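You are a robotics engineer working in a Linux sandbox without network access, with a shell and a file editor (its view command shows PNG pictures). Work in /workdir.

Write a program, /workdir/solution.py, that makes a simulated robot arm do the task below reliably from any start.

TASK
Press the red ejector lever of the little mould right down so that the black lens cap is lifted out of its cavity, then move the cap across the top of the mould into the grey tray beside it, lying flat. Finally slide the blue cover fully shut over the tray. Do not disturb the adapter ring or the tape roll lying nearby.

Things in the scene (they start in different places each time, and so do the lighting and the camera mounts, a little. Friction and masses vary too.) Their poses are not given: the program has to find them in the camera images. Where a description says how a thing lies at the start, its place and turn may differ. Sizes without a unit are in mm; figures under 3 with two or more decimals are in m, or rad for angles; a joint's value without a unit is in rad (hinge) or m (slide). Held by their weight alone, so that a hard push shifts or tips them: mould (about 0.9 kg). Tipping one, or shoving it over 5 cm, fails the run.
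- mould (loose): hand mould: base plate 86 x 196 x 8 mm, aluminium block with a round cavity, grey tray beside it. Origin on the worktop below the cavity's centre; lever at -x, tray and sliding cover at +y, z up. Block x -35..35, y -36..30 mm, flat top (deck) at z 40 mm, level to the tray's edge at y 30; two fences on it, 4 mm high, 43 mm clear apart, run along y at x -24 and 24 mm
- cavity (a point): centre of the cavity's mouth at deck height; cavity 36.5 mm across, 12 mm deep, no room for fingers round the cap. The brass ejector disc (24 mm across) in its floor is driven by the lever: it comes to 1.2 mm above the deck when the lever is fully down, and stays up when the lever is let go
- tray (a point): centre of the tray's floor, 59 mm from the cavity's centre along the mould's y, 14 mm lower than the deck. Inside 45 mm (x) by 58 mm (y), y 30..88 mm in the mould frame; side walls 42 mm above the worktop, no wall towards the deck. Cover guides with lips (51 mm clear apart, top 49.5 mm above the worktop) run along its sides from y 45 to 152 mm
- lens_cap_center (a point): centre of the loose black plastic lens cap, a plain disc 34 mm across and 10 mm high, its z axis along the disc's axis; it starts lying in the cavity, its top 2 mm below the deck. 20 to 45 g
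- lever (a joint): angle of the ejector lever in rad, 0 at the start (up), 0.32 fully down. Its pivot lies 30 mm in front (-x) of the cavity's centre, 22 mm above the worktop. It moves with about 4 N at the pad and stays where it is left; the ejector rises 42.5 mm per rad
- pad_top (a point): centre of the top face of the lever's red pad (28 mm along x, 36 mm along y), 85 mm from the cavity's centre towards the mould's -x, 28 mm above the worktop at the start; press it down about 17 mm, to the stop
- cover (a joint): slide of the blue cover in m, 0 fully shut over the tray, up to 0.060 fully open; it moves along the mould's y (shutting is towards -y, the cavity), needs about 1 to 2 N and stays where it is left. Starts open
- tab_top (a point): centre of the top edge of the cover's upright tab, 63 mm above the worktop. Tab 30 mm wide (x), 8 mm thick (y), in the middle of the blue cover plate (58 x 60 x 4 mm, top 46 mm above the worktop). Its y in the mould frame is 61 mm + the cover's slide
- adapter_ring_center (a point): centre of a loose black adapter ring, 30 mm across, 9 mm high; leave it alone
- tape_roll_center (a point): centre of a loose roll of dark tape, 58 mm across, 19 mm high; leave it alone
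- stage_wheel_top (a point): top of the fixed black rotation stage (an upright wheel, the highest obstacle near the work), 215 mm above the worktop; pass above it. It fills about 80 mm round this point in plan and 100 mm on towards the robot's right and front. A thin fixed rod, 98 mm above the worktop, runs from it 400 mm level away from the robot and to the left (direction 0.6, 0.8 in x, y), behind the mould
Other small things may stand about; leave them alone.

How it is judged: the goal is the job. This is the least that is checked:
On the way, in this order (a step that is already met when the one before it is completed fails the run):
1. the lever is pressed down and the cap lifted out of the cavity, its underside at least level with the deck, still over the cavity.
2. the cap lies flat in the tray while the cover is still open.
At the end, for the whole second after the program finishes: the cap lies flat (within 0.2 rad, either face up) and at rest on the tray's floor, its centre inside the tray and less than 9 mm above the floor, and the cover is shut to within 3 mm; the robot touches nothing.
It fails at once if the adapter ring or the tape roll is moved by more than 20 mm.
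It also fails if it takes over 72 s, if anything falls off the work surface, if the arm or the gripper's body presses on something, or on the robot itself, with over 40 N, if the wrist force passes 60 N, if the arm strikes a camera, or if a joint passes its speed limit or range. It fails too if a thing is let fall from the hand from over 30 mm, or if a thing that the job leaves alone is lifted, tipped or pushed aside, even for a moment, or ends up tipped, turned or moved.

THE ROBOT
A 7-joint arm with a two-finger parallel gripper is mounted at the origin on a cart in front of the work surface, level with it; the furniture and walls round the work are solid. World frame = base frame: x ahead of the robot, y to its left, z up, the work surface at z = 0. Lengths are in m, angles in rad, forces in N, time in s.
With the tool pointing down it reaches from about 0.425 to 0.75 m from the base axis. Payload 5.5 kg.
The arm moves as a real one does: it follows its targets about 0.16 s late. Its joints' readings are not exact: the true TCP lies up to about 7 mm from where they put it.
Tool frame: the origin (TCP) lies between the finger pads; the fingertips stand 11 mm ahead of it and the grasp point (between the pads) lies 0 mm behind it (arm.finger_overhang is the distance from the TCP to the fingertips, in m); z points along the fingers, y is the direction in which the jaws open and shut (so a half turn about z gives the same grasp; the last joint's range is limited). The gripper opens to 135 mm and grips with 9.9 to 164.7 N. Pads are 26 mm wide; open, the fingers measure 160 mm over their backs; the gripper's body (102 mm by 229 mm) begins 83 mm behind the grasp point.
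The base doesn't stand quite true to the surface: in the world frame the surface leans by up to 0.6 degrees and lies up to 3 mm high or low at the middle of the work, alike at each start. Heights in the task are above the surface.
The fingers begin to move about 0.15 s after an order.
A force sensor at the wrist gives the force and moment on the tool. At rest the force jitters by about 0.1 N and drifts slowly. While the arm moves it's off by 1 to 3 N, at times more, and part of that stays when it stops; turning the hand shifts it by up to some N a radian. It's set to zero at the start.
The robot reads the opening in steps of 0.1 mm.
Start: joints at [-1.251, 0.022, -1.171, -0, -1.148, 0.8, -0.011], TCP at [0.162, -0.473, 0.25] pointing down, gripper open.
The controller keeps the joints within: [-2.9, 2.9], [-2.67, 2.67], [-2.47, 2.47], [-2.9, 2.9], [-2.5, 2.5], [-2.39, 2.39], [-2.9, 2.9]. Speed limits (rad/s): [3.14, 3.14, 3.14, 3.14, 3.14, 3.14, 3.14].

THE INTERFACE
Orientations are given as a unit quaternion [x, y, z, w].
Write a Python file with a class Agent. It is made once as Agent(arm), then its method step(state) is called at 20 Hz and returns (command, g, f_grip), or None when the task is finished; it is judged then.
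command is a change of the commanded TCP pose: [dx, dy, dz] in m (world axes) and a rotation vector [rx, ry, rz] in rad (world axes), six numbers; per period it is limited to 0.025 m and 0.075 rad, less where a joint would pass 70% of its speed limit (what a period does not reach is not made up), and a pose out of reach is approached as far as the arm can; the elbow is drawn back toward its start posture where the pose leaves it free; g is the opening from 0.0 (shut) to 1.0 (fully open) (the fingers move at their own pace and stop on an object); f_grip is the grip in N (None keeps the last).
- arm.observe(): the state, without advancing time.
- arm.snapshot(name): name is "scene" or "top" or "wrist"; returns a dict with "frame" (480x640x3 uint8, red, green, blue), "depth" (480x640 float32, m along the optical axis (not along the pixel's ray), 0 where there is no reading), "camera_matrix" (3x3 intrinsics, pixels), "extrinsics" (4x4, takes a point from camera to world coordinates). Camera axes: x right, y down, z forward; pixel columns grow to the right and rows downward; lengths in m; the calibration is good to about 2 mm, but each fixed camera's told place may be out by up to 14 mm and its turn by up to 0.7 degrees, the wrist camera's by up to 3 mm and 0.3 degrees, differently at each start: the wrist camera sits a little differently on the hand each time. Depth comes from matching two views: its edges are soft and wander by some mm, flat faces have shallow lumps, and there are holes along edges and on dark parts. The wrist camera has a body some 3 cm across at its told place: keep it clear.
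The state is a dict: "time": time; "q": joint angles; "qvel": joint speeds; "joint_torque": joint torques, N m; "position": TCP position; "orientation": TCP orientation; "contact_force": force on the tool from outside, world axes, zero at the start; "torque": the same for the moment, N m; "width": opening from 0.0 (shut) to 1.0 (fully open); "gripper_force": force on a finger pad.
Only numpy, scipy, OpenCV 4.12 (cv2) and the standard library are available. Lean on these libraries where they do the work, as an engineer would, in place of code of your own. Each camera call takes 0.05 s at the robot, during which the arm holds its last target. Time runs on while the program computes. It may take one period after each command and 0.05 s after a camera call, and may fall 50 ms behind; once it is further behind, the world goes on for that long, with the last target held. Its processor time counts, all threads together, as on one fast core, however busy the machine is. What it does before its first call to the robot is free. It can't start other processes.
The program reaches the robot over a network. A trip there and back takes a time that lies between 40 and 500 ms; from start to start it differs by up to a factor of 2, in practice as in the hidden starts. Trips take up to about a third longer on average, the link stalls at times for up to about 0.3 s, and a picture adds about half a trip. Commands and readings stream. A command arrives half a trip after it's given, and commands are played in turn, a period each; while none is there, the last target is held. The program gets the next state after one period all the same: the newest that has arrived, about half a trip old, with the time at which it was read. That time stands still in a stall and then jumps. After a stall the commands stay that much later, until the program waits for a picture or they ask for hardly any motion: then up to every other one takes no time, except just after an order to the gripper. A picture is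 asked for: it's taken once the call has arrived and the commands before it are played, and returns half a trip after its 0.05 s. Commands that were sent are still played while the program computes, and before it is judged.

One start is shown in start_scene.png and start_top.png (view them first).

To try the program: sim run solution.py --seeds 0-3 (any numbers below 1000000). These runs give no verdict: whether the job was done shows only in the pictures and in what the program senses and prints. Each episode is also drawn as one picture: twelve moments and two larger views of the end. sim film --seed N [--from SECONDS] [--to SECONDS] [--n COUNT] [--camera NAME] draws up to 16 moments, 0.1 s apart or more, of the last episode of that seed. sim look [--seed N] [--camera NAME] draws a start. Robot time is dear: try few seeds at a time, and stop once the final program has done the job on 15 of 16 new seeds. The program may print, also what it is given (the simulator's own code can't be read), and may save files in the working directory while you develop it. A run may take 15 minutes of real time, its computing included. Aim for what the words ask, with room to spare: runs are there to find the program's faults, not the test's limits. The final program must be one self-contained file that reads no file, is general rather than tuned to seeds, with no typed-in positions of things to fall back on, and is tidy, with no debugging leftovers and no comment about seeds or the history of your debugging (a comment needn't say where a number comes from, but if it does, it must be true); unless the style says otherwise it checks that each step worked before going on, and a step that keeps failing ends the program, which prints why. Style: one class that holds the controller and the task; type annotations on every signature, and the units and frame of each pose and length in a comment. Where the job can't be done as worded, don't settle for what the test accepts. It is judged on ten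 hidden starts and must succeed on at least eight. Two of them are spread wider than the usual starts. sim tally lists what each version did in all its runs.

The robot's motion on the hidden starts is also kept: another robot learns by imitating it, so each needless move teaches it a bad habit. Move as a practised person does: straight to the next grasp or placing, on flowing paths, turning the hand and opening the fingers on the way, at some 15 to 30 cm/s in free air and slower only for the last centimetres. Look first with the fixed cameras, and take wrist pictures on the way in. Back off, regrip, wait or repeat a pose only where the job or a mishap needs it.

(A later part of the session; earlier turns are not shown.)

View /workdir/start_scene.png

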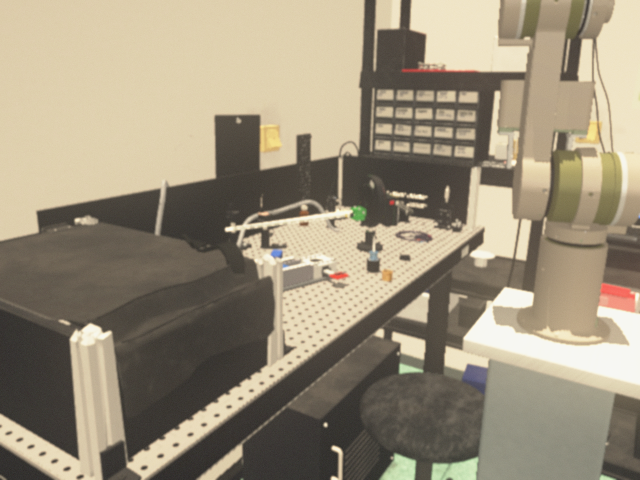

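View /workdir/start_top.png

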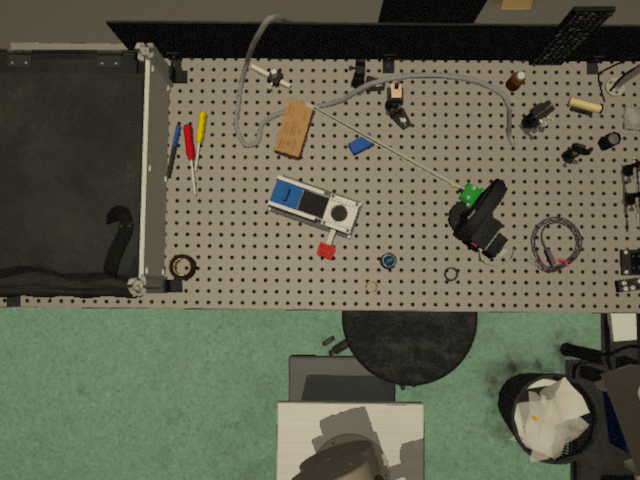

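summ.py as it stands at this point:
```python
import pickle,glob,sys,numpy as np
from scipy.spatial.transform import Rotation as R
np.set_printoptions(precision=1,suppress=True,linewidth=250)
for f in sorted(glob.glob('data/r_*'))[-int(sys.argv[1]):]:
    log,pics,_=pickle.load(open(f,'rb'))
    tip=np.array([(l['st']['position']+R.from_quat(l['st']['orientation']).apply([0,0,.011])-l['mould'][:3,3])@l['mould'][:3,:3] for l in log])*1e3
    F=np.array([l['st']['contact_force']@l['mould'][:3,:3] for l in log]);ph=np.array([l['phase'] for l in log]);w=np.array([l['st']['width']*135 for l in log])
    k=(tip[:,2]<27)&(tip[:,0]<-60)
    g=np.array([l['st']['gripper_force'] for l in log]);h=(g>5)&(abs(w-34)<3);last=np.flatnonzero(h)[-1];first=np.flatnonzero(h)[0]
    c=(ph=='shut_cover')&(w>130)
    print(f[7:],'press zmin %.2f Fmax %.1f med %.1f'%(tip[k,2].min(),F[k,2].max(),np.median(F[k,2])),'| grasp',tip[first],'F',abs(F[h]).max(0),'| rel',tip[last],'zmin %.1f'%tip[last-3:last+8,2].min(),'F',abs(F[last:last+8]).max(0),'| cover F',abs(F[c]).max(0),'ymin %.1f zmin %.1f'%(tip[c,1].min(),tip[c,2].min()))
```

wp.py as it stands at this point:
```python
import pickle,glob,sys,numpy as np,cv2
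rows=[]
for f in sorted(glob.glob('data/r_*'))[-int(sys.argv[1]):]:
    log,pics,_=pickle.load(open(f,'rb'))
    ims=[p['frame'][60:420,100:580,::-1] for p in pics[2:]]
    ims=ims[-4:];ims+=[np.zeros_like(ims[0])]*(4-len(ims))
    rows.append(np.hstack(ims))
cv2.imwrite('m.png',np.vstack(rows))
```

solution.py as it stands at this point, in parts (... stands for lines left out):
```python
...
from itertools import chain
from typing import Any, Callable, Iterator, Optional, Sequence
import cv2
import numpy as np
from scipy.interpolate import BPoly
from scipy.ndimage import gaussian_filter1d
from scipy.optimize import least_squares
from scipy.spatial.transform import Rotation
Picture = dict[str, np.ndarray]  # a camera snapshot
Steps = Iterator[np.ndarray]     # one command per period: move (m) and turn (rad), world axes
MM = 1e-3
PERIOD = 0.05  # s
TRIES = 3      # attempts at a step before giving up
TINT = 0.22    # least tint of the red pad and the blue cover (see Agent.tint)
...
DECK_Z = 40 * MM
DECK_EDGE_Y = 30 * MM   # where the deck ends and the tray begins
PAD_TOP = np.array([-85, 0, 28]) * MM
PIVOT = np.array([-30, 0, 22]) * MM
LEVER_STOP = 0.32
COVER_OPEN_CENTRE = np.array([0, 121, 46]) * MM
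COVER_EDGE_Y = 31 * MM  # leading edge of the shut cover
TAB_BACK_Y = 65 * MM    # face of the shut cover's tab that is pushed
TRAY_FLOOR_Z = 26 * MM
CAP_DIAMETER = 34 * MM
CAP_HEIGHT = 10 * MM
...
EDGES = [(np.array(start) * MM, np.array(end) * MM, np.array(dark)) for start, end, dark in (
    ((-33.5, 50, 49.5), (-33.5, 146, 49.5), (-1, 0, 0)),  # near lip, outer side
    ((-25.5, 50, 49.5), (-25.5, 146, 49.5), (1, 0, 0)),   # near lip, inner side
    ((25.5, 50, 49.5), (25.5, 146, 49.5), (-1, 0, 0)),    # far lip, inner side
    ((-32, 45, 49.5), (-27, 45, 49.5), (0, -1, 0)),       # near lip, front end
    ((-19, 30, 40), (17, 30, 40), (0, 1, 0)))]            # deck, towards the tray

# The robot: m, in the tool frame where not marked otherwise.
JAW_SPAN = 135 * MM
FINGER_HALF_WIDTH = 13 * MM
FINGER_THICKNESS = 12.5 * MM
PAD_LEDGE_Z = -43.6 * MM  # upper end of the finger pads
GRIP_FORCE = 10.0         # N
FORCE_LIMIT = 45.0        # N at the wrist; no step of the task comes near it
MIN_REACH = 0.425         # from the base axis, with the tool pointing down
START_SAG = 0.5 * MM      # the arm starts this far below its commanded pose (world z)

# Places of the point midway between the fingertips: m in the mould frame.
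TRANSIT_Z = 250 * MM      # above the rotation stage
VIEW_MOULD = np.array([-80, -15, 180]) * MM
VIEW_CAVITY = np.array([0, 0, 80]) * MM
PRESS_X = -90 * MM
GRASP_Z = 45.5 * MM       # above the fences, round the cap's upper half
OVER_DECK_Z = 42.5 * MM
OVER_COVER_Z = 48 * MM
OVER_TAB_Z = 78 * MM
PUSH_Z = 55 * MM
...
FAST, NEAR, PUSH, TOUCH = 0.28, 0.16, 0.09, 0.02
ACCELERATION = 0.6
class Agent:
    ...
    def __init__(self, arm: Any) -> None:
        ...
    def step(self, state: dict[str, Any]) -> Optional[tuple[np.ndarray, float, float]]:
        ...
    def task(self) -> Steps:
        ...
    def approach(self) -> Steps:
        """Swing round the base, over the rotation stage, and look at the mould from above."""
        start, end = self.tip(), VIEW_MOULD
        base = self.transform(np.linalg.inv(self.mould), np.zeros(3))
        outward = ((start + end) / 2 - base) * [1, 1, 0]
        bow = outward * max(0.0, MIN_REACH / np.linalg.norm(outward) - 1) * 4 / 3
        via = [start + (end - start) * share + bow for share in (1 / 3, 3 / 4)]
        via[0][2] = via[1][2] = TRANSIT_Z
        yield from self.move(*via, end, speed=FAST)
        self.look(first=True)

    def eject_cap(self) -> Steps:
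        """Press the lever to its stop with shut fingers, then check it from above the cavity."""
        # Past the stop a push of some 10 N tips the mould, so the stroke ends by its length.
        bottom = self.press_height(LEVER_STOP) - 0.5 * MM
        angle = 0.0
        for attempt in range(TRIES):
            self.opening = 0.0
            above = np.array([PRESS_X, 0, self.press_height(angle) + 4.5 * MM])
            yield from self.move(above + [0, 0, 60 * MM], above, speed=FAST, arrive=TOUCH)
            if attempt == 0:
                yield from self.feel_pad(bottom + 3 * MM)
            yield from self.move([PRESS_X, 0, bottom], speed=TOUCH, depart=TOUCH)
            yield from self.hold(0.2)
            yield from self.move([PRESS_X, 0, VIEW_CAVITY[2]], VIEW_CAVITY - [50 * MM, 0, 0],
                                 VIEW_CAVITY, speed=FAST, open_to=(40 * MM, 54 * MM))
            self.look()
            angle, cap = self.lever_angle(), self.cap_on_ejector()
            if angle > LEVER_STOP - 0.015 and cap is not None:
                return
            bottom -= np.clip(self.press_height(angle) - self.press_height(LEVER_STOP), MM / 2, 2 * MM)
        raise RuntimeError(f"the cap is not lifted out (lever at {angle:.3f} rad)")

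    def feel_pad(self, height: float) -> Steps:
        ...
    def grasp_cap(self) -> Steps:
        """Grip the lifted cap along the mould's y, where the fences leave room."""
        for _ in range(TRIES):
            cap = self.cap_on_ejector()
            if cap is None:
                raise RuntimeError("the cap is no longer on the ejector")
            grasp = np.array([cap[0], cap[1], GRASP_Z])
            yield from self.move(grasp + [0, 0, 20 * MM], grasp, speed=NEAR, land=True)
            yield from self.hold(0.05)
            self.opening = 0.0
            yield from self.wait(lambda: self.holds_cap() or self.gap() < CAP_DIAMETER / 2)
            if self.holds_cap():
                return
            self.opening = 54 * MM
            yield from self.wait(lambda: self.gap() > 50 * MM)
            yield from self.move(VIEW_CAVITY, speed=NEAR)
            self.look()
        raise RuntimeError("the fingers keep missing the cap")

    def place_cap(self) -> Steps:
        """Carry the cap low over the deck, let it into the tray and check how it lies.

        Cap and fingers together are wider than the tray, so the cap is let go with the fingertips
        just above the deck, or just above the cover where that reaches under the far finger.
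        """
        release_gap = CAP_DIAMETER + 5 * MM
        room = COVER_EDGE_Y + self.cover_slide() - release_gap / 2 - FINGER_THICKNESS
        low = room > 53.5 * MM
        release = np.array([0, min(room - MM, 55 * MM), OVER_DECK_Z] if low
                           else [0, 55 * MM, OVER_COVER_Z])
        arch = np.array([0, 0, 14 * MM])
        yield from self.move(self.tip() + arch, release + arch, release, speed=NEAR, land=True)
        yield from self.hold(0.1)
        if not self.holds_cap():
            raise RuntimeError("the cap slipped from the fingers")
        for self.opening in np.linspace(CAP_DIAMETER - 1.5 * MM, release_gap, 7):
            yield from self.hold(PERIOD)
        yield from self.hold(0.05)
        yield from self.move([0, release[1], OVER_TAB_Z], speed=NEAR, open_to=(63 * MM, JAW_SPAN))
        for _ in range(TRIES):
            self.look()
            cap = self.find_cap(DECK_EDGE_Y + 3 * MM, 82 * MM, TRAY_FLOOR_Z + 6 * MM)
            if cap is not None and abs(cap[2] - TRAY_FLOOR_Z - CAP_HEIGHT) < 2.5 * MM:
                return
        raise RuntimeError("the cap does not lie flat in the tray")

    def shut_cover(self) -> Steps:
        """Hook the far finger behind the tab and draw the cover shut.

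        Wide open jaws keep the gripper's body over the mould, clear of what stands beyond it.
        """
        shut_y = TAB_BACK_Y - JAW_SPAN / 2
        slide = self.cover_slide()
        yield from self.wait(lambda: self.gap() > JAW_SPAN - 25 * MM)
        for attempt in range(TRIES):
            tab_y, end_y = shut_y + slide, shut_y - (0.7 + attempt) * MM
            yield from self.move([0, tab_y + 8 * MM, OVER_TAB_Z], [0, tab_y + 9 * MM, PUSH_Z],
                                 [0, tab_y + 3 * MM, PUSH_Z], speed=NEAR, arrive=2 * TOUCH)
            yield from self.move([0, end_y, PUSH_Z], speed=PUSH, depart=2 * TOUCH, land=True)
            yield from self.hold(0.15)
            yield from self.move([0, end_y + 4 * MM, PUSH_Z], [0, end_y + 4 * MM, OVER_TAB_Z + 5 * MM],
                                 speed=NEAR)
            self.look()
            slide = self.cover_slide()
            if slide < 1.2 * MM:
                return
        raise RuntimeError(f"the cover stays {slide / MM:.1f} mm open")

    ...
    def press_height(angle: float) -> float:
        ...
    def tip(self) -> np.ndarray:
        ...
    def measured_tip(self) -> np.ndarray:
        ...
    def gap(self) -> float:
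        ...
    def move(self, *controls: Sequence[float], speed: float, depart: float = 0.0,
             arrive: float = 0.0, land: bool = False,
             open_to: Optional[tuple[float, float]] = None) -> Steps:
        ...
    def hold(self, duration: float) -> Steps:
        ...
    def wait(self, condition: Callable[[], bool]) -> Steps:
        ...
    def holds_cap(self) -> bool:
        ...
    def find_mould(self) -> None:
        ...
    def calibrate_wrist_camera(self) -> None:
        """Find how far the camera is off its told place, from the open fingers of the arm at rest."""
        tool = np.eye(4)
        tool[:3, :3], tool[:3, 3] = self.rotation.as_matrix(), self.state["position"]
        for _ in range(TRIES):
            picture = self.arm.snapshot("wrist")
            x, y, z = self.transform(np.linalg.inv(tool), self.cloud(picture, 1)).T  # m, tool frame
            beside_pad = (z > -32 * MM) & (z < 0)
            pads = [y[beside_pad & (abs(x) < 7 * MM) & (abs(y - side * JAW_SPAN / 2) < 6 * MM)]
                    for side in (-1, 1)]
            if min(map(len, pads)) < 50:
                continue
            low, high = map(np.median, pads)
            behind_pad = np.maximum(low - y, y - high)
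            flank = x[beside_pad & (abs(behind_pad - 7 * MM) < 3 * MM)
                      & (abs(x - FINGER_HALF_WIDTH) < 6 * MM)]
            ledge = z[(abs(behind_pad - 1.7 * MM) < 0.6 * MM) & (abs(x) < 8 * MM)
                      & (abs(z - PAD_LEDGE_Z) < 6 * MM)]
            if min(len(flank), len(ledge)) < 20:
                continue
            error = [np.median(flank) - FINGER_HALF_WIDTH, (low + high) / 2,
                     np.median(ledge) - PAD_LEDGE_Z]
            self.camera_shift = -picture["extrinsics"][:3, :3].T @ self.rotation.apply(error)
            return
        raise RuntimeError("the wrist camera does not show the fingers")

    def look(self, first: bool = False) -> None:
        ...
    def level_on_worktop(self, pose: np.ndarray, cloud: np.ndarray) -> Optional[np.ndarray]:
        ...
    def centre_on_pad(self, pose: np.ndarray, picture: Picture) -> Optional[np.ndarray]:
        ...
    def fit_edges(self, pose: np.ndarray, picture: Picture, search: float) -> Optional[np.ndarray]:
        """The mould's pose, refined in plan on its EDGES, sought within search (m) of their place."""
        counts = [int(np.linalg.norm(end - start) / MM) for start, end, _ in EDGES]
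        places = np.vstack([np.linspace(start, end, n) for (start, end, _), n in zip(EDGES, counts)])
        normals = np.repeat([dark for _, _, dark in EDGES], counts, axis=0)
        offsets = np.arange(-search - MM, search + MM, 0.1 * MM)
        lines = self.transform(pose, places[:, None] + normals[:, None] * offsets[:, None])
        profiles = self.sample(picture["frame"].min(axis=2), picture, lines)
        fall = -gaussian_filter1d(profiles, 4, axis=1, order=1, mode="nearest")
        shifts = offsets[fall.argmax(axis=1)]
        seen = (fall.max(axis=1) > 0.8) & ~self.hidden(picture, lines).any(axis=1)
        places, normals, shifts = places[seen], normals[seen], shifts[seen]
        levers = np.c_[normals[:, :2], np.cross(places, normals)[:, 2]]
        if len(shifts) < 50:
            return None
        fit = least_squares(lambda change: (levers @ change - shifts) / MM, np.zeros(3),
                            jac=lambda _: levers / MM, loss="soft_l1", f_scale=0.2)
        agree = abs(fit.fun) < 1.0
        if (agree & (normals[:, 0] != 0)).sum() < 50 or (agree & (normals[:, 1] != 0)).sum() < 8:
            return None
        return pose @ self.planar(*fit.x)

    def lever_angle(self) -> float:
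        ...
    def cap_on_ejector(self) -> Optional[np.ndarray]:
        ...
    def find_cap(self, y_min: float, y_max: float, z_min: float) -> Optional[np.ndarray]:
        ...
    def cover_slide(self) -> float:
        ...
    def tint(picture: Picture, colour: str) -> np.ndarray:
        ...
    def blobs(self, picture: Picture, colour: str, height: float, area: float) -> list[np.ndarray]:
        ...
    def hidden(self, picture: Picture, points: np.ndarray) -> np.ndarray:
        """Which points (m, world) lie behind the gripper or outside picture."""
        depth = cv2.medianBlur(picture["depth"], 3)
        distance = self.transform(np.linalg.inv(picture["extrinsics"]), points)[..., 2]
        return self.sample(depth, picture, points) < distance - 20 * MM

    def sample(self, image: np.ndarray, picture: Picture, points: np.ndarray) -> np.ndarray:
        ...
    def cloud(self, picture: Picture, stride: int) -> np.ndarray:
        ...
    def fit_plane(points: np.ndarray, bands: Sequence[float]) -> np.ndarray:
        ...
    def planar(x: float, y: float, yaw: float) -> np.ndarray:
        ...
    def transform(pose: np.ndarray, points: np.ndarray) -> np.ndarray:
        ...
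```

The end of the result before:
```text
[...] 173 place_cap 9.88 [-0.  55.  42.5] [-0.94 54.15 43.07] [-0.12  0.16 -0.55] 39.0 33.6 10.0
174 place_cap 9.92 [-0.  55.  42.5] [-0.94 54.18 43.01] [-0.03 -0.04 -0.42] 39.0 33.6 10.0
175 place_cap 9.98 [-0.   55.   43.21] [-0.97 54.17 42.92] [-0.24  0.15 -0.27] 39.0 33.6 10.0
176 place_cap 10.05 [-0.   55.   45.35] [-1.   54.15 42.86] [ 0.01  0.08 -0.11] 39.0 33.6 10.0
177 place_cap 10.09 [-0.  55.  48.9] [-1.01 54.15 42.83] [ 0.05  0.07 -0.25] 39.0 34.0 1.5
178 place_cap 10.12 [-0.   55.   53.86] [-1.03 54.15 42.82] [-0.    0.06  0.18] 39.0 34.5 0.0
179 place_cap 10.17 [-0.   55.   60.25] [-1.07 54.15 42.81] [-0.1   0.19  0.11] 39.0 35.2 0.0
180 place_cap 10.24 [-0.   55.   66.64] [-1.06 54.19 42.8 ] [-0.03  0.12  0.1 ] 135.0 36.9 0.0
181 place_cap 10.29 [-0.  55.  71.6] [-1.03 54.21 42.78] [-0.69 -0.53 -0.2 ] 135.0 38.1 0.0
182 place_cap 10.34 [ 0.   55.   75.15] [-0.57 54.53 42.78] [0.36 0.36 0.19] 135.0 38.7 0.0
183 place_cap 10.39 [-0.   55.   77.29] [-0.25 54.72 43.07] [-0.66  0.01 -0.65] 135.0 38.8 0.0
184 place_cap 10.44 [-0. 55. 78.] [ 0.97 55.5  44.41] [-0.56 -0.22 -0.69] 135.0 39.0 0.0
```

```bash
cd /workdir; python3 - <<'E'
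s=open('solution.py').read()
def rep(a,b):
    global s
    assert s.count(a)==1,a
    s=s.replace(a,b)
rep("bottom = self.press_height(LEVER_STOP) - 0.5 * MM","bottom = self.press_height(LEVER_STOP) - 0.9 * MM")
rep("self.feel_pad(bottom + 3 * MM)","self.feel_pad(bottom + 3.5 * MM)")
rep("yield from self.hold(0.2)","yield from self.hold(0.25)")
rep("(0.7 + attempt)","(0.6 + attempt)")
rep('''        for self.opening in np.linspace(CAP_DIAMETER - 1.5 * MM, release_gap, 7):
''','''        for gap in np.linspace(CAP_DIAMETER - 1.5 * MM, release_gap, 7):  # gently, or it is flicked
            self.opening = float(gap)
''')
open('solution.py','w').write(s)
E
cat > clear.py <<'E'
from solution import *
class Arm: finger_overhang=.011
for x in (.45,.55,.65):
  for y in (-.06,.05,.23):
    for yaw in (-.5,.5):
        a=Agent(Arm());a.position=np.array([.1623,-.4726,.2495]);a.rotation=Rotation.from_quat([.581,.8139,0,0]);a.mould=a.planar(x,y,yaw);a.look=lambda first:None
        d=[];r=[];n=0;mx=0
        for c in a.approach():
            n+=1;mx=max(mx,np.linalg.norm(c[3:]));r.append(np.hypot(*a.position[:2]))
            for s in (-1,1):
                f=a.position+a.rotation.apply([0,s*.08,.011])
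                if f[2]<.225: d.append(np.hypot(f[0]-.556,f[1]+.24))
        print(x,y,yaw,'T',n/20,'rmin %.3f rot %.3f low-finger distance to stage %.3f'%(min(r),mx,min(d)))
E
python3 clear.py; cat solution.py devtail.py > dev.py; sim run dev.py --seeds 115-117; sim run dev.py --seeds 127;  sim run dev.py --seeds 139; python3 summ.py 5; python3 wp.py 5
```

View /workdir/m.png

```text
0.45 -0.06 -0.5 T 2.3 rmin 0.374 rot 0.024 low-finger distance to stage 0.200
0.45 -0.06 0.5 T 2.6 rmin 0.403 rot 0.050 low-finger distance to stage 0.143
0.45 0.05 -0.5 T 2.7 rmin 0.380 rot 0.021 low-finger distance to stage 0.232
0.45 0.05 0.5 T 2.6 rmin 0.387 rot 0.050 low-finger distance to stage 0.169
0.45 0.23 -0.5 T 3.4 rmin 0.421 rot 0.016 low-finger distance to stage 0.281
0.45 0.23 0.5 T 3.1 rmin 0.414 rot 0.042 low-finger distance to stage 0.189
0.55 -0.06 -0.5 T 2.4 rmin 0.424 rot 0.023 low-finger distance to stage 0.175
0.55 -0.06 0.5 T 2.6 rmin 0.437 rot 0.050 low-finger distance to stage 0.063
0.55 0.05 -0.5 T 2.8 rmin 0.425 rot 0.020 low-finger distance to stage 0.199
0.55 0.05 0.5 T 2.6 rmin 0.425 rot 0.050 low-finger distance to stage 0.117
0.55 0.23 -0.5 T 3.4 rmin 0.421 rot 0.016 low-finger distance to stage 0.263
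0.55 0.23 0.5 T 3.15 rmin 0.424 rot 0.041 low-finger distance to stage 0.182
0.65 -0.06 -0.5 T 2.65 rmin 0.442 rot 0.021 low-finger distance to stage 0.114
0.65 -0.06 0.5 T 2.6 rmin 0.465 rot 0.050 low-finger distance to stage 0.004
0.65 0.05 -0.5 T 2.95 rmin 0.420 rot 0.019 low-finger distance to stage 0.171
0.65 0.05 0.5 T 2.75 rmin 0.437 rot 0.047 low-finger distance to stage 0.074
0.65 0.23 -0.5 T 3.5 rmin 0.411 rot 0.016 low-finger distance to stage 0.257
0.65 0.23 0.5 T 3.25 rmin 0.415 rot 0.040 low-finger distance to stage 0.182
seed 115: ran (14.95 s, 0.17 s of it while the program computed)
  peaks (forces smoothed over 0.04 s; joint_speed as a share of its limit): {'wrist_N': 5.75, 'joint_speed': 0.22}
  printed:
    top [498.32 190.57   0.  ]
    shift [-1.79  0.39 -2.9 ]
    t=3.6 [504.94 193.13  -5.34] [-0.06  0.33 12.29] lever -0.004 slide nan cap None None
    touch rise 0.85
    t=7.2 [504.69 194.01  -4.41] [-0.09  0.34 12.42] lever 0.316 slide 56.6 cap [-1.94 -0.46 51.84] None
    t=10.8 [504.69 194.01  -4.2 ] [-0.1   0.31 12.42] lever 0.315 slide 57.1 cap None [ 1.54 53.05 36.36]
    t=13.2 [504.72 194.05  -4.42] [-0.07  0.32 12.43] lever 0.314 slide 0.3 cap None [-4.99 48.12 45.92]
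    Done: the cap lies in the tray and the cover is shut.
    data/r_1799217920130.pkl
seed 116: ran (15.92 s, 0.12 s of it while the program computed)
  peaks (forces smoothed over 0.04 s; joint_speed as a share of its limit): {'wrist_N': 8.29, 'joint_speed': 0.24}
  printed:
    top [580.27 194.1    0.  ]
    shift [-3.04  1.78 -1.38]
    t=3.8 [587.52 181.03  -5.65] [ 0.09  0.28 17.48] lever -0.006 slide nan cap None None
    touch rise 0.77
    t=7.9 [587.62 180.99  -4.64] [ 0.08  0.27 17.62] lever 0.313 slide 59.1 cap [-1.48  0.12 52.01] None
    t=11.5 [587.62 180.99  -4.54] [ 0.06  0.27 17.62] lever 0.310 slide 59.8 cap None [-1.23 54.98 36.48]
    t=14.0 [587.16 181.06  -4.64] [ 0.09  0.29 17.52] lever 0.313 slide -0.1 cap None [-5.29 47.48 46.1 ]
    Done: the cap lies in the tray and the cover is shut.
    data/r_1799217925520.pkl
seed 117: ran (15.34 s, 0.05 s of it while the program computed)
  peaks (forces smoothed over 0.04 s; joint_speed as a share of its limit): {'wrist_N': 11.25, 'joint_speed': 0.21}
  printed:
    top [512.89 108.35   0.  ]
    shift [-1.22 -0.02 -3.77]
    t=3.4 [522.63  99.46  -5.71] [ 0.16  0.19 -6.04] lever -0.007 slide nan cap None None
    touch rise 0.77
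    t=7.2 [521.95 100.44  -4.74] [ 0.15  0.2  -6.25] lever 0.316 slide 56.9 cap [-1.39 -0.26 52.04] None
    t=11.1 [521.95 100.44  -4.76] [ 0.13  0.21 -6.25] lever 0.313 slide 57.2 cap None [-4.3  54.07 36.6 ]
    t=13.5 [521.63 100.27  -4.73] [ 0.14  0.2  -6.31] lever 0.314 slide -0.1 cap None [-5.52 48.03 46.17]
    Done: the cap lies in the tray and the cover is shut.
    data/r_1799217921738.pkl
seed 115 drawn, picture: /workdir/pics/film_17_115.png
seed 116 drawn, picture: /workdir/pics/film_17_116.png
seed 117 drawn, picture: /workdir/pics/film_17_117.png
3 run
seed 127: ran (13.98 s)
  peaks (forces smoothed over 0.04 s; joint_speed as a share of its limit): {'wrist_N': 7.06, 'joint_speed': 0.22}
  printed:
    top [594.92  -9.73   0.  ]
    shift [ 0.18  1.14 -1.27]
    t=3.0 [588.63 -18.44  -5.05] [-0.09  0.25 15.98] lever 0.002 slide nan cap None None
    touch rise -0.31
    t=6.6 [588.92 -17.58  -5.58] [-0.11  0.22 16.28] lever 0.314 slide 55.7 cap [-2.21  0.18 51.75] None
    t=9.9 [588.92 -17.58  -5.26] [-0.14  0.23 16.28] lever 0.314 slide 56.8 cap None [-1.63 49.45 36.36]
    t=12.3 [588.48 -17.73  -5.59] [-0.11  0.22 16.26] lever 0.317 slide -0.1 cap None [-5.27 48.87 46.04]
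    Done: the cap lies in the tray and the cover is shut.
    data/r_1799217984851.pkl
seed 127 drawn, picture: /workdir/pics/film_18_127.png
1 run
seed 139: ran (15.42 s, 0.05 s of it while the program computed)
  peaks (forces smoothed over 0.04 s; joint_speed as a share of its limit): {'wrist_N': 10.52, 'joint_speed': 0.21}
  printed:
    top [488.64 171.42   0.  ]
    shift [1.1  0.84 0.83]
    t=3.8 [483.48 184.4   -4.43] [  0.27   0.14 -17.52] lever -0.007 slide nan cap None None
    touch rise 0.17
    t=7.7 [482.69 184.56  -4.65] [  0.26   0.14 -17.69] lever 0.318 slide 56.9 cap [-1.08 -0.27 51.88] None
    t=11.2 [482.69 184.56  -4.96] [  0.25   0.12 -17.69] lever 0.313 slide 57.3 cap None [-2.67 56.53 36.5 ]
    t=13.6 [482.63 184.46  -4.66] [  0.26   0.15 -17.71] lever 0.316 slide 0.0 cap None [-5.63 48.25 46.07]
    Done: the cap lies in the tray and the cover is shut.
    data/r_1799218034228.pkl
seed 139 drawn, picture: /workdir/pics/film_19_139.png
1 run
1799217920130.pkl press zmin 12.14 Fmax 6.0 med 5.1 | grasp [-1.7 -1.9 45.7] F [1.7 1.7 2.4] | rel [ 0.3 53.7 44.1] zmin 44.0 F [0.4 0.6 0.9] | cover F [1.9 1.6 2. ] ymin -2.5 zmin 52.3
1799217921738.pkl press zmin 12.59 Fmax 11.0 med 5.6 | grasp [-1.1 -0.6 45.7] F [1.  2.1 2.3] | rel [-1.1 54.2 43.5] zmin 43.4 F [0.4 1.2 0.5] | cover F [1.2 3.2 1.5] ymin -3.1 zmin 52.8
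1799217925520.pkl press zmin 12.34 Fmax 8.7 med 5.5 | grasp [-1.4 -0.1 45.7] F [1.3 2.1 3.5] | rel [-0.  54.4 43.8] zmin 42.9 F [0.7 1.1 0.3] | cover F [1.6 3.  2.1] ymin -2.8 zmin 53.9
1799217984851.pkl press zmin 12.28 Fmax 6.5 med 5.2 | grasp [-2.1 -0.  45.7] F [1.5 2.6 1.7] | rel [-1.  52.8 42.8] zmin 42.7 F [0.3 0.7 0.2] | cover F [1.5 3.1 2.3] ymin -2.7 zmin 52.9
1799218034228.pkl press zmin 12.46 Fmax 10.2 med 5.3 | grasp [-0.5 -1.  45.7] F [1.6 2.6 2. ] | rel [-1.  54.  42.7] zmin 42.6 F [0.8 0.6 0.9] | cover F [1.5 2.1 2.2] ymin -3.2 zmin 53.3
```

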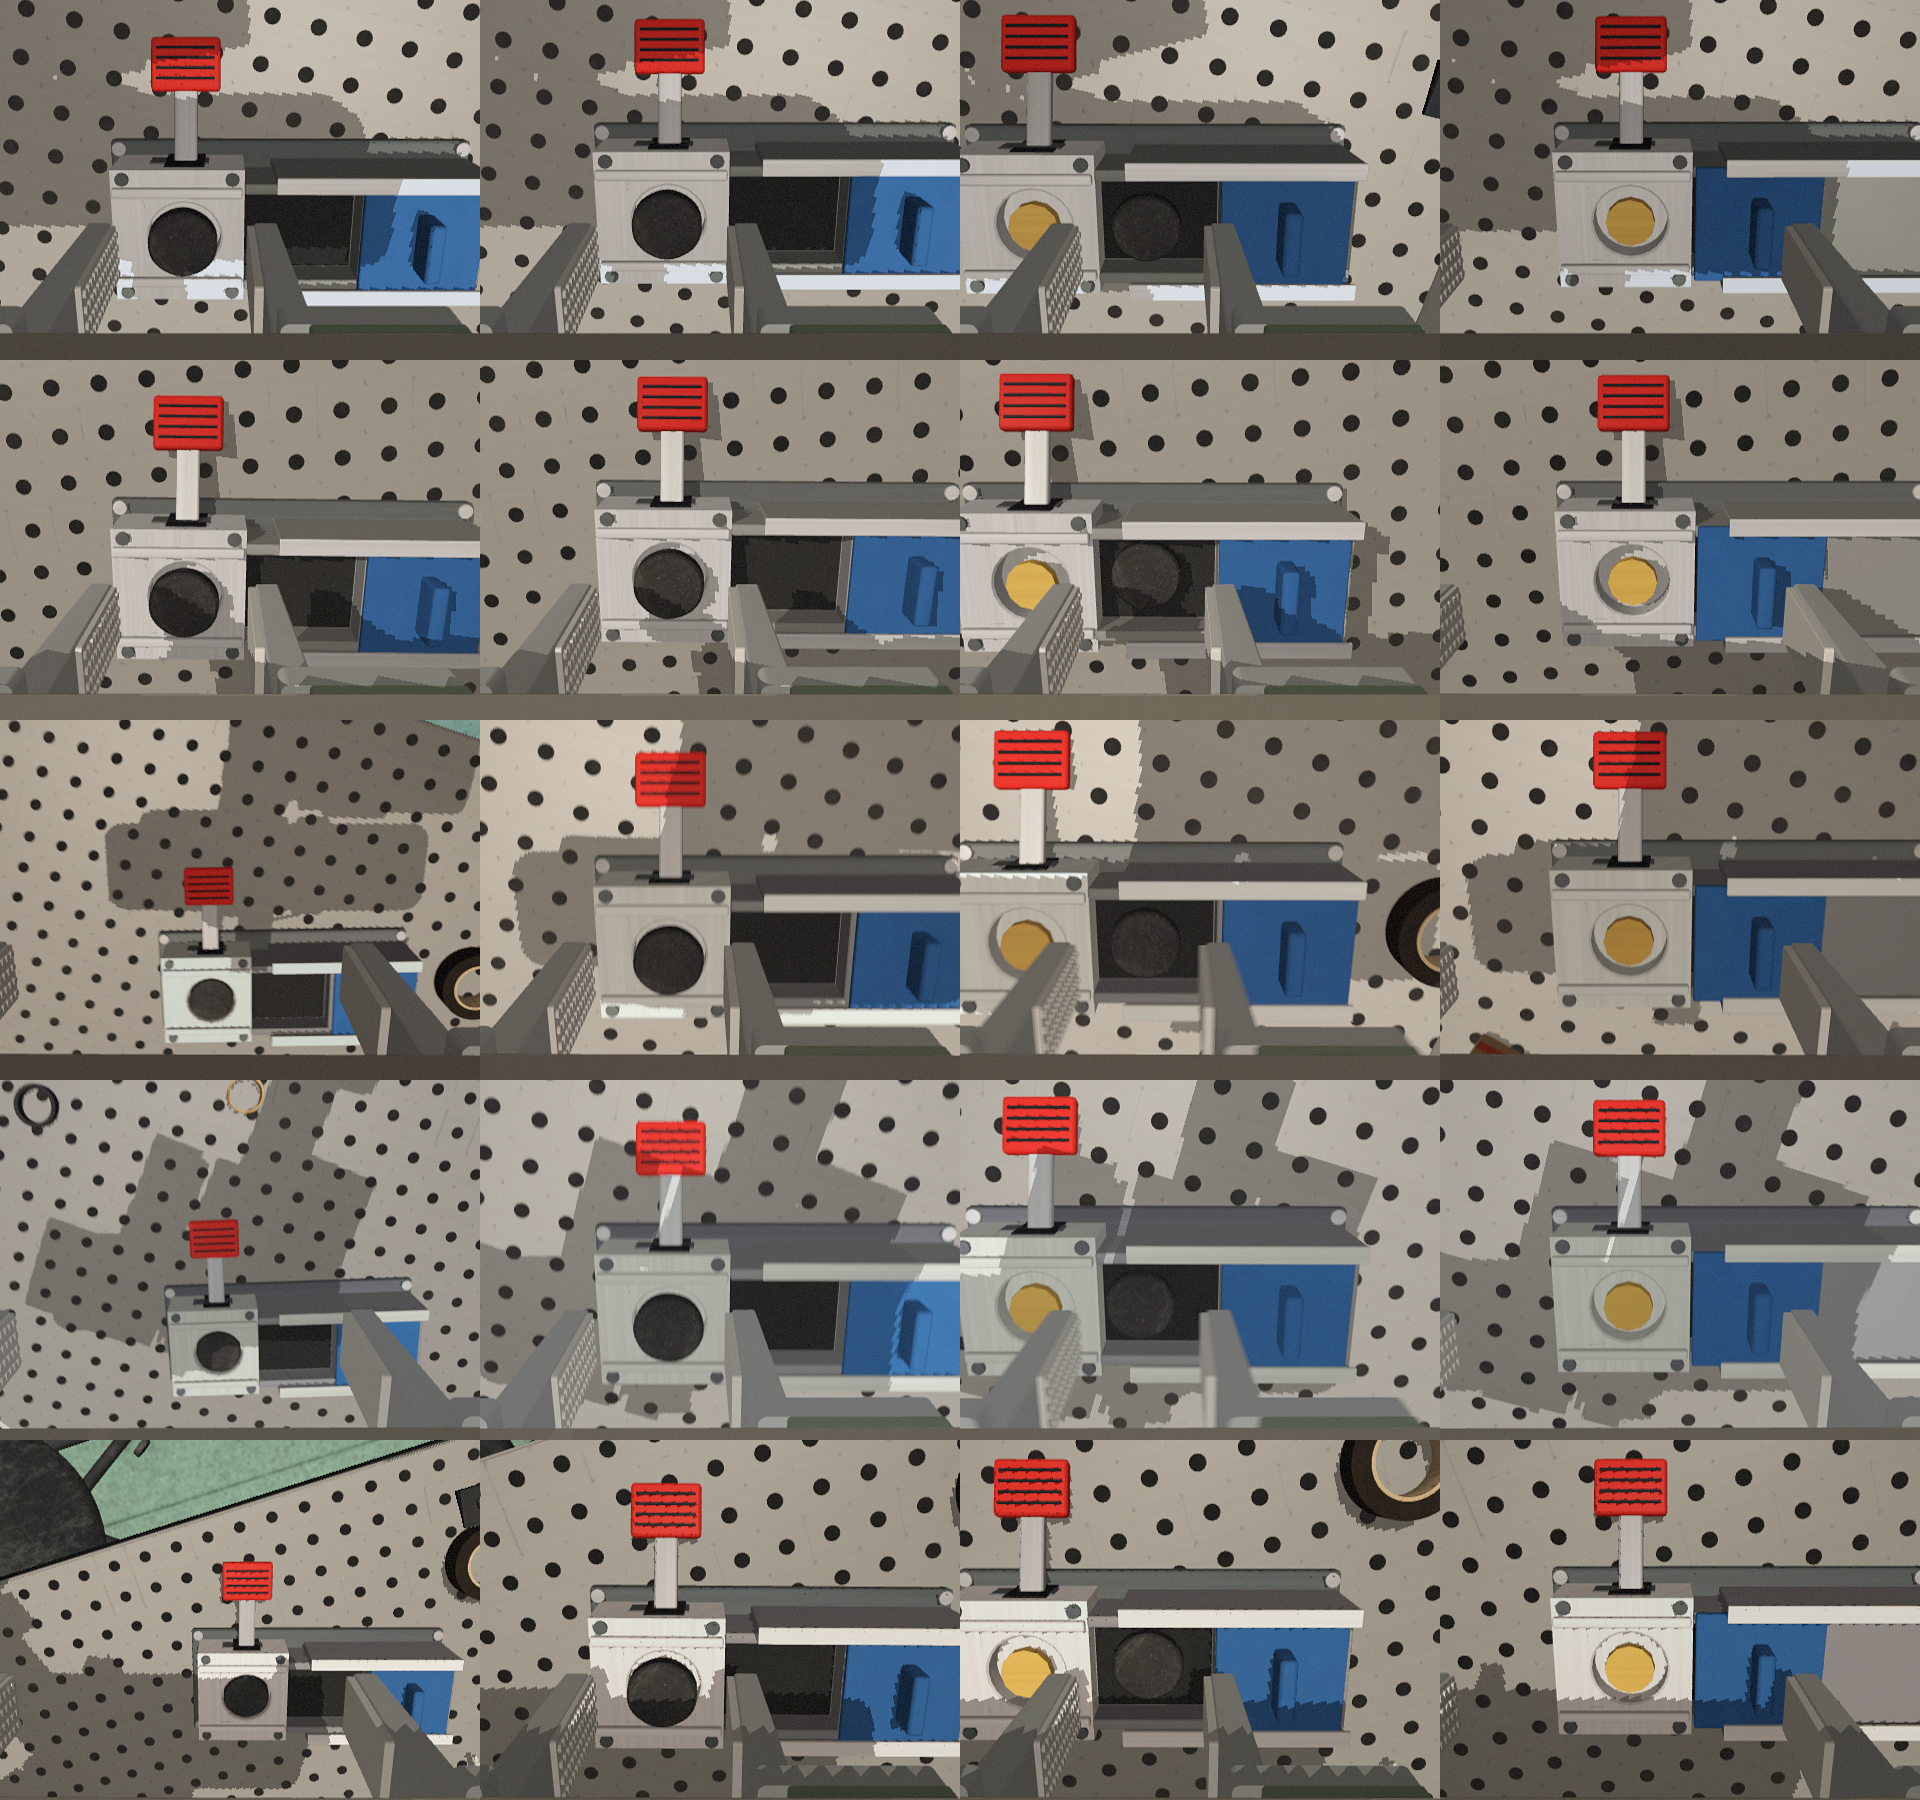

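```bash
cd /workdir; cat > hm.py <<'E'
import pickle,glob,sys,numpy as np,cv2
from solution import *
np.set_printoptions(precision=1,suppress=True,linewidth=250)
class Arm:
    finger_overhang=.011
    def snapshot(s,n): return s.p
arm=Arm();H=[];res=.002
for f in sorted(glob.glob('data/r_*'))[-9:]:
    log,pics,_=pickle.load(open(f,'rb'));a=Agent(arm);arm.p=pics[0];a.find_mould()
    P=a.cloud(pics[0],1);M=a.level_on_worktop(a.mould,P)
    Mt=log[-1]['mould'].copy()
    Q=a.transform(np.linalg.inv(M),P);yaw=np.arctan2(M[1,0],M[0,0])
    Q=a.transform(a.planar(Mt[0,3],Mt[1,3],yaw),Q)
    h=np.zeros((250,450));i=((.85-Q[:,0])/res).astype(int);j=((.5-Q[:,1])/res).astype(int);k=(i>=0)&(i<250)&(j>=0)&(j<450)
    np.maximum.at(h,(i[k],j[k]),Q[k,2]);H.append(cv2.dilate(h,np.ones((2,2))))
h=np.median(H,0)
im=cv2.resize(cv2.applyColorMap(np.clip(h/.25*255,0,255).astype(np.uint8),cv2.COLORMAP_TURBO),None,fx=4,fy=4,interpolation=0)
for x in np.arange(.4,.85,.05): cv2.line(im,(0,int((.85-x)*2000)),(2000,int((.85-x)*2000)),(200,200,200));cv2.putText(im,'%.2f'%x,(0,int((.85-x)*2000)),0,.6,(255,255,255))
for y in np.arange(-.35,.5,.05): cv2.line(im,(int((.5-y)*2000),0),(int((.5-y)*2000),2000),(200,200,200));cv2.putText(im,'%.2f'%y,(int((.5-y)*2000),20),0,.6,(255,255,255))
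cv2.imwrite('m.png',im)
for x in np.arange(.46,.68,.02):
    i=int((.85-x)/res);print('x %.2f'%x,*['z>%.2f: y<%.3f / y>%.3f'%(z,(.5-(np.flatnonzero(h[i,250:]>z)[0]+250)*res) if (h[i,250:]>z).any() else -9,.5-np.flatnonzero(h[i,:250]>z)[-1]*res) for z in (.1,.135,.18)])
E
python3 hm.py; sim film --seed 127 --from 4.5 --to 12 --n 6 --camera top
```

View /workdir/m.png

```text
x 0.46 z>0.10: y<-9.000 / y>0.410 z>0.14: y<-9.000 / y>0.410 z>0.18: y<-9.000 / y>0.428
x 0.48 z>0.10: y<-0.242 / y>0.412 z>0.14: y<-0.242 / y>0.412 z>0.18: y<-9.000 / y>0.430
x 0.50 z>0.10: y<-0.206 / y>0.412 z>0.14: y<-0.206 / y>0.412 z>0.18: y<-0.216 / y>0.430
x 0.52 z>0.10: y<-0.210 / y>0.410 z>0.14: y<-0.210 / y>0.410 z>0.18: y<-0.212 / y>0.428
x 0.54 z>0.10: y<-0.220 / y>0.412 z>0.14: y<-0.220 / y>0.412 z>0.18: y<-0.222 / y>0.428
x 0.56 z>0.10: y<-0.234 / y>0.412 z>0.14: y<-0.236 / y>0.412 z>0.18: y<-0.236 / y>0.432
x 0.58 z>0.10: y<-0.228 / y>0.410 z>0.14: y<-0.248 / y>0.412 z>0.18: y<-0.252 / y>0.432
x 0.60 z>0.10: y<-0.222 / y>0.412 z>0.14: y<-0.270 / y>0.412 z>0.18: y<-0.270 / y>0.428
x 0.62 z>0.10: y<-0.290 / y>0.410 z>0.14: y<-9.000 / y>0.410 z>0.18: y<-9.000 / y>0.426
x 0.64 z>0.10: y<-9.000 / y>0.410 z>0.14: y<-9.000 / y>0.410 z>0.18: y<-9.000 / y>0.426
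x 0.66 z>0.10: y<-9.000 / y>0.410 z>0.14: y<-9.000 / y>0.410 z>0.18: y<-9.000 / y>0.426
x 0.68 z>0.10: y<-9.000 / y>0.410 z>0.14: y<-9.000 / y>0.412 z>0.18: y<-9.000 / y>0.430
picture: /workdir/pics/part_1_127.png
```

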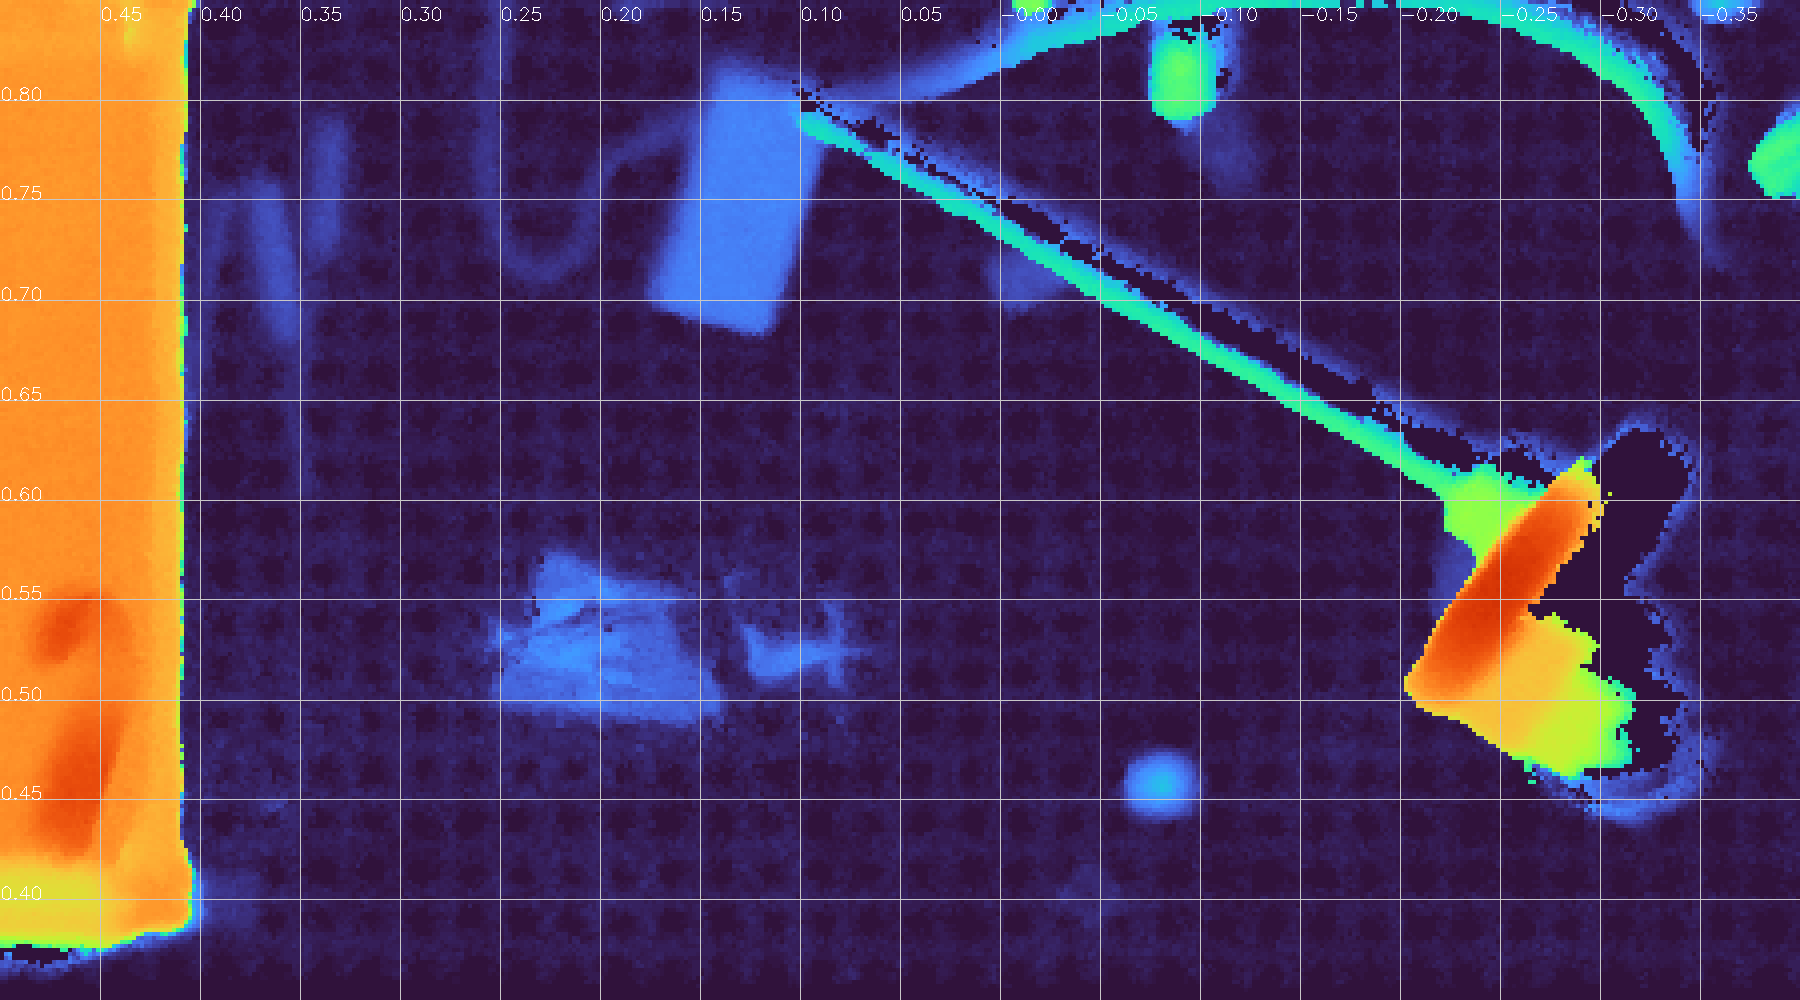

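```bash
cd /workdir; python3 - <<'E'
s=open('solution.py').read()
def rep(a,b):
    global s
    assert s.count(a)==1,a
    s=s.replace(a,b)
rep("TRANSIT_Z = 250 * MM      # above the rotation stage\nVIEW_MOULD = np.array([-80, -15, 180]) * MM\nVIEW_CAVITY = np.array([0, 0, 80]) * MM",
    "VIEW_MOULD = np.array([-80, -15, 228]) * MM  # still above the rotation stage\nVIEW_CAVITY = np.array([0, 3, 80]) * MM")
rep("        via[0][2] = via[1][2] = TRANSIT_Z\n","")
rep("(1 / 3, 3 / 4)","(1 / 3, 2 / 3)")
rep("PAD_LEDGE_Z = -43.6 * MM  # upper end of the finger pads","PAD_LEDGE_Z = -44 * MM    # upper end of the finger pads\nGRASP_GAP = 60 * MM       # opening on the way to the cap")
rep("(abs(z - PAD_LEDGE_Z) < 6 * MM)","(abs(z - PAD_LEDGE_Z) < 8 * MM)")
rep("open_to=(40 * MM, 54 * MM)","open_to=(40 * MM, GRASP_GAP)")
rep('''            self.opening = 54 * MM
            yield from self.wait(lambda: self.gap() > 50 * MM)''','''            self.opening = GRASP_GAP
            yield from self.wait(lambda: self.gap() > GRASP_GAP - 5 * MM)''')
rep('''        shifts = offsets[fall.argmax(axis=1)]
        seen = (fall.max(axis=1) > 0.8) & ~self.hidden(picture, lines).any(axis=1)
''','''        hidden = self.hidden(picture, lines)
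        fall[hidden] = 0
        shifts = offsets[fall.argmax(axis=1)]
        seen = (fall.max(axis=1) > 0.8) & ~hidden[:, len(offsets) // 2]
''')
rep('''        depth = cv2.medianBlur(picture["depth"], 3)
''','''        depth = np.where(picture["depth"] > 0, picture["depth"], np.float32(10))
        depth = cv2.erode(depth, np.ones((7, 7), np.uint8))
''')
rep("lie behind the gripper or outside picture","lie behind or just beside the gripper, or outside picture")
rep("< distance - 20 * MM","< distance - 25 * MM")
open('solution.py','w').write(s)
E
cat > off2.py <<'E'
import pickle,glob,sys,numpy as np,cv2
from solution import *
np.set_printoptions(precision=2,suppress=True,linewidth=250)
class Arm:
    finger_overhang=.011
    def snapshot(s,n): return s.p
arm=Arm();rng=np.random.default_rng(0)
for f in sorted(glob.glob('data/r_*'))[-int(sys.argv[1]):]:
    log,pics,shift=pickle.load(open(f,'rb'));out=[]
    for n,p in enumerate(pics[2:]):
        M=log[min(p['i'],len(log)-1)]['mould'];a=Agent(arm);arm.p=p;a.camera_shift=shift
        if n and a.transform(np.linalg.inv(M),p['extrinsics'][:3,3])[1]>.03: continue
        E=[];bad=0
        for t in range(12):
            d=rng.uniform(-1,1,3)*([.03,.03,.055] if n==0 else [.003,.003,.015])
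            a.mould=M@a.planar(*d)
            try:a.look(first=n==0)
            except RuntimeError: bad+=1;continue
            D=np.linalg.inv(M)@a.mould;E.append([D[0,3]*1e3,D[1,3]*1e3,np.degrees(D[1,0])])
        out.append(f'{bad} {abs(np.array(E)).max(0) if E else None}')
    print(f[-10:],' | '.join(out))
E
python3 off2.py 9; python3 clear.py 2>&1 | tail -3
```

```text
751538.pkl 0 [0.03 0.01 0.02] | 0 [0.02 0.01 0.02] | 0 [0.02 0.01 0.01]
826508.pkl 0 [0.04 0.01 0.03] | 0 [0.04 0.05 0.03] | 0 [0.02 0.01 0.01]
832352.pkl 0 [0.04 0.01 0.03] | 0 [0.05 0.01 0.03] | 0 [0.02 0.01 0.01]
832668.pkl 0 [0.01 0.01 0.01] | 0 [0.03 0.04 0.03] | 0 [0.02 0.01 0.01]
920130.pkl 0 [0.06 0.01 0.03] | 0 [0.16 0.08 0.08] | 0 [0.03 0.01 0.01] | 0 [0.04 0.01 0.01]
921738.pkl 0 [0.06 0.01 0.05] | 0 [0.07 0.07 0.05] | 0 [0.03 0.01 0.02] | 0 [0.03 0.01 0.01]
925520.pkl 0 [0.04 0.02 0.03] | 0 [0.11 0.01 0.06] | 0 [0.04 0.01 0.02]
984851.pkl 0 [0.1  0.   0.05] | 0 [0.02 0.01 0.01] | 0 [0.05 0.01 0.03]
034228.pkl 0 [0.06 0.01 0.03] | 0 [0.03 0.03 0.02] | 0 [0.02 0.01 0.01]
    print(x,y,yaw,'T',n/20,'rmin %.3f rot %.3f low-finger distance to stage %.3f'%(min(r),mx,min(d)))
                                                                                             ~~~^^^
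ValueError: min() iterable argument is empty
```

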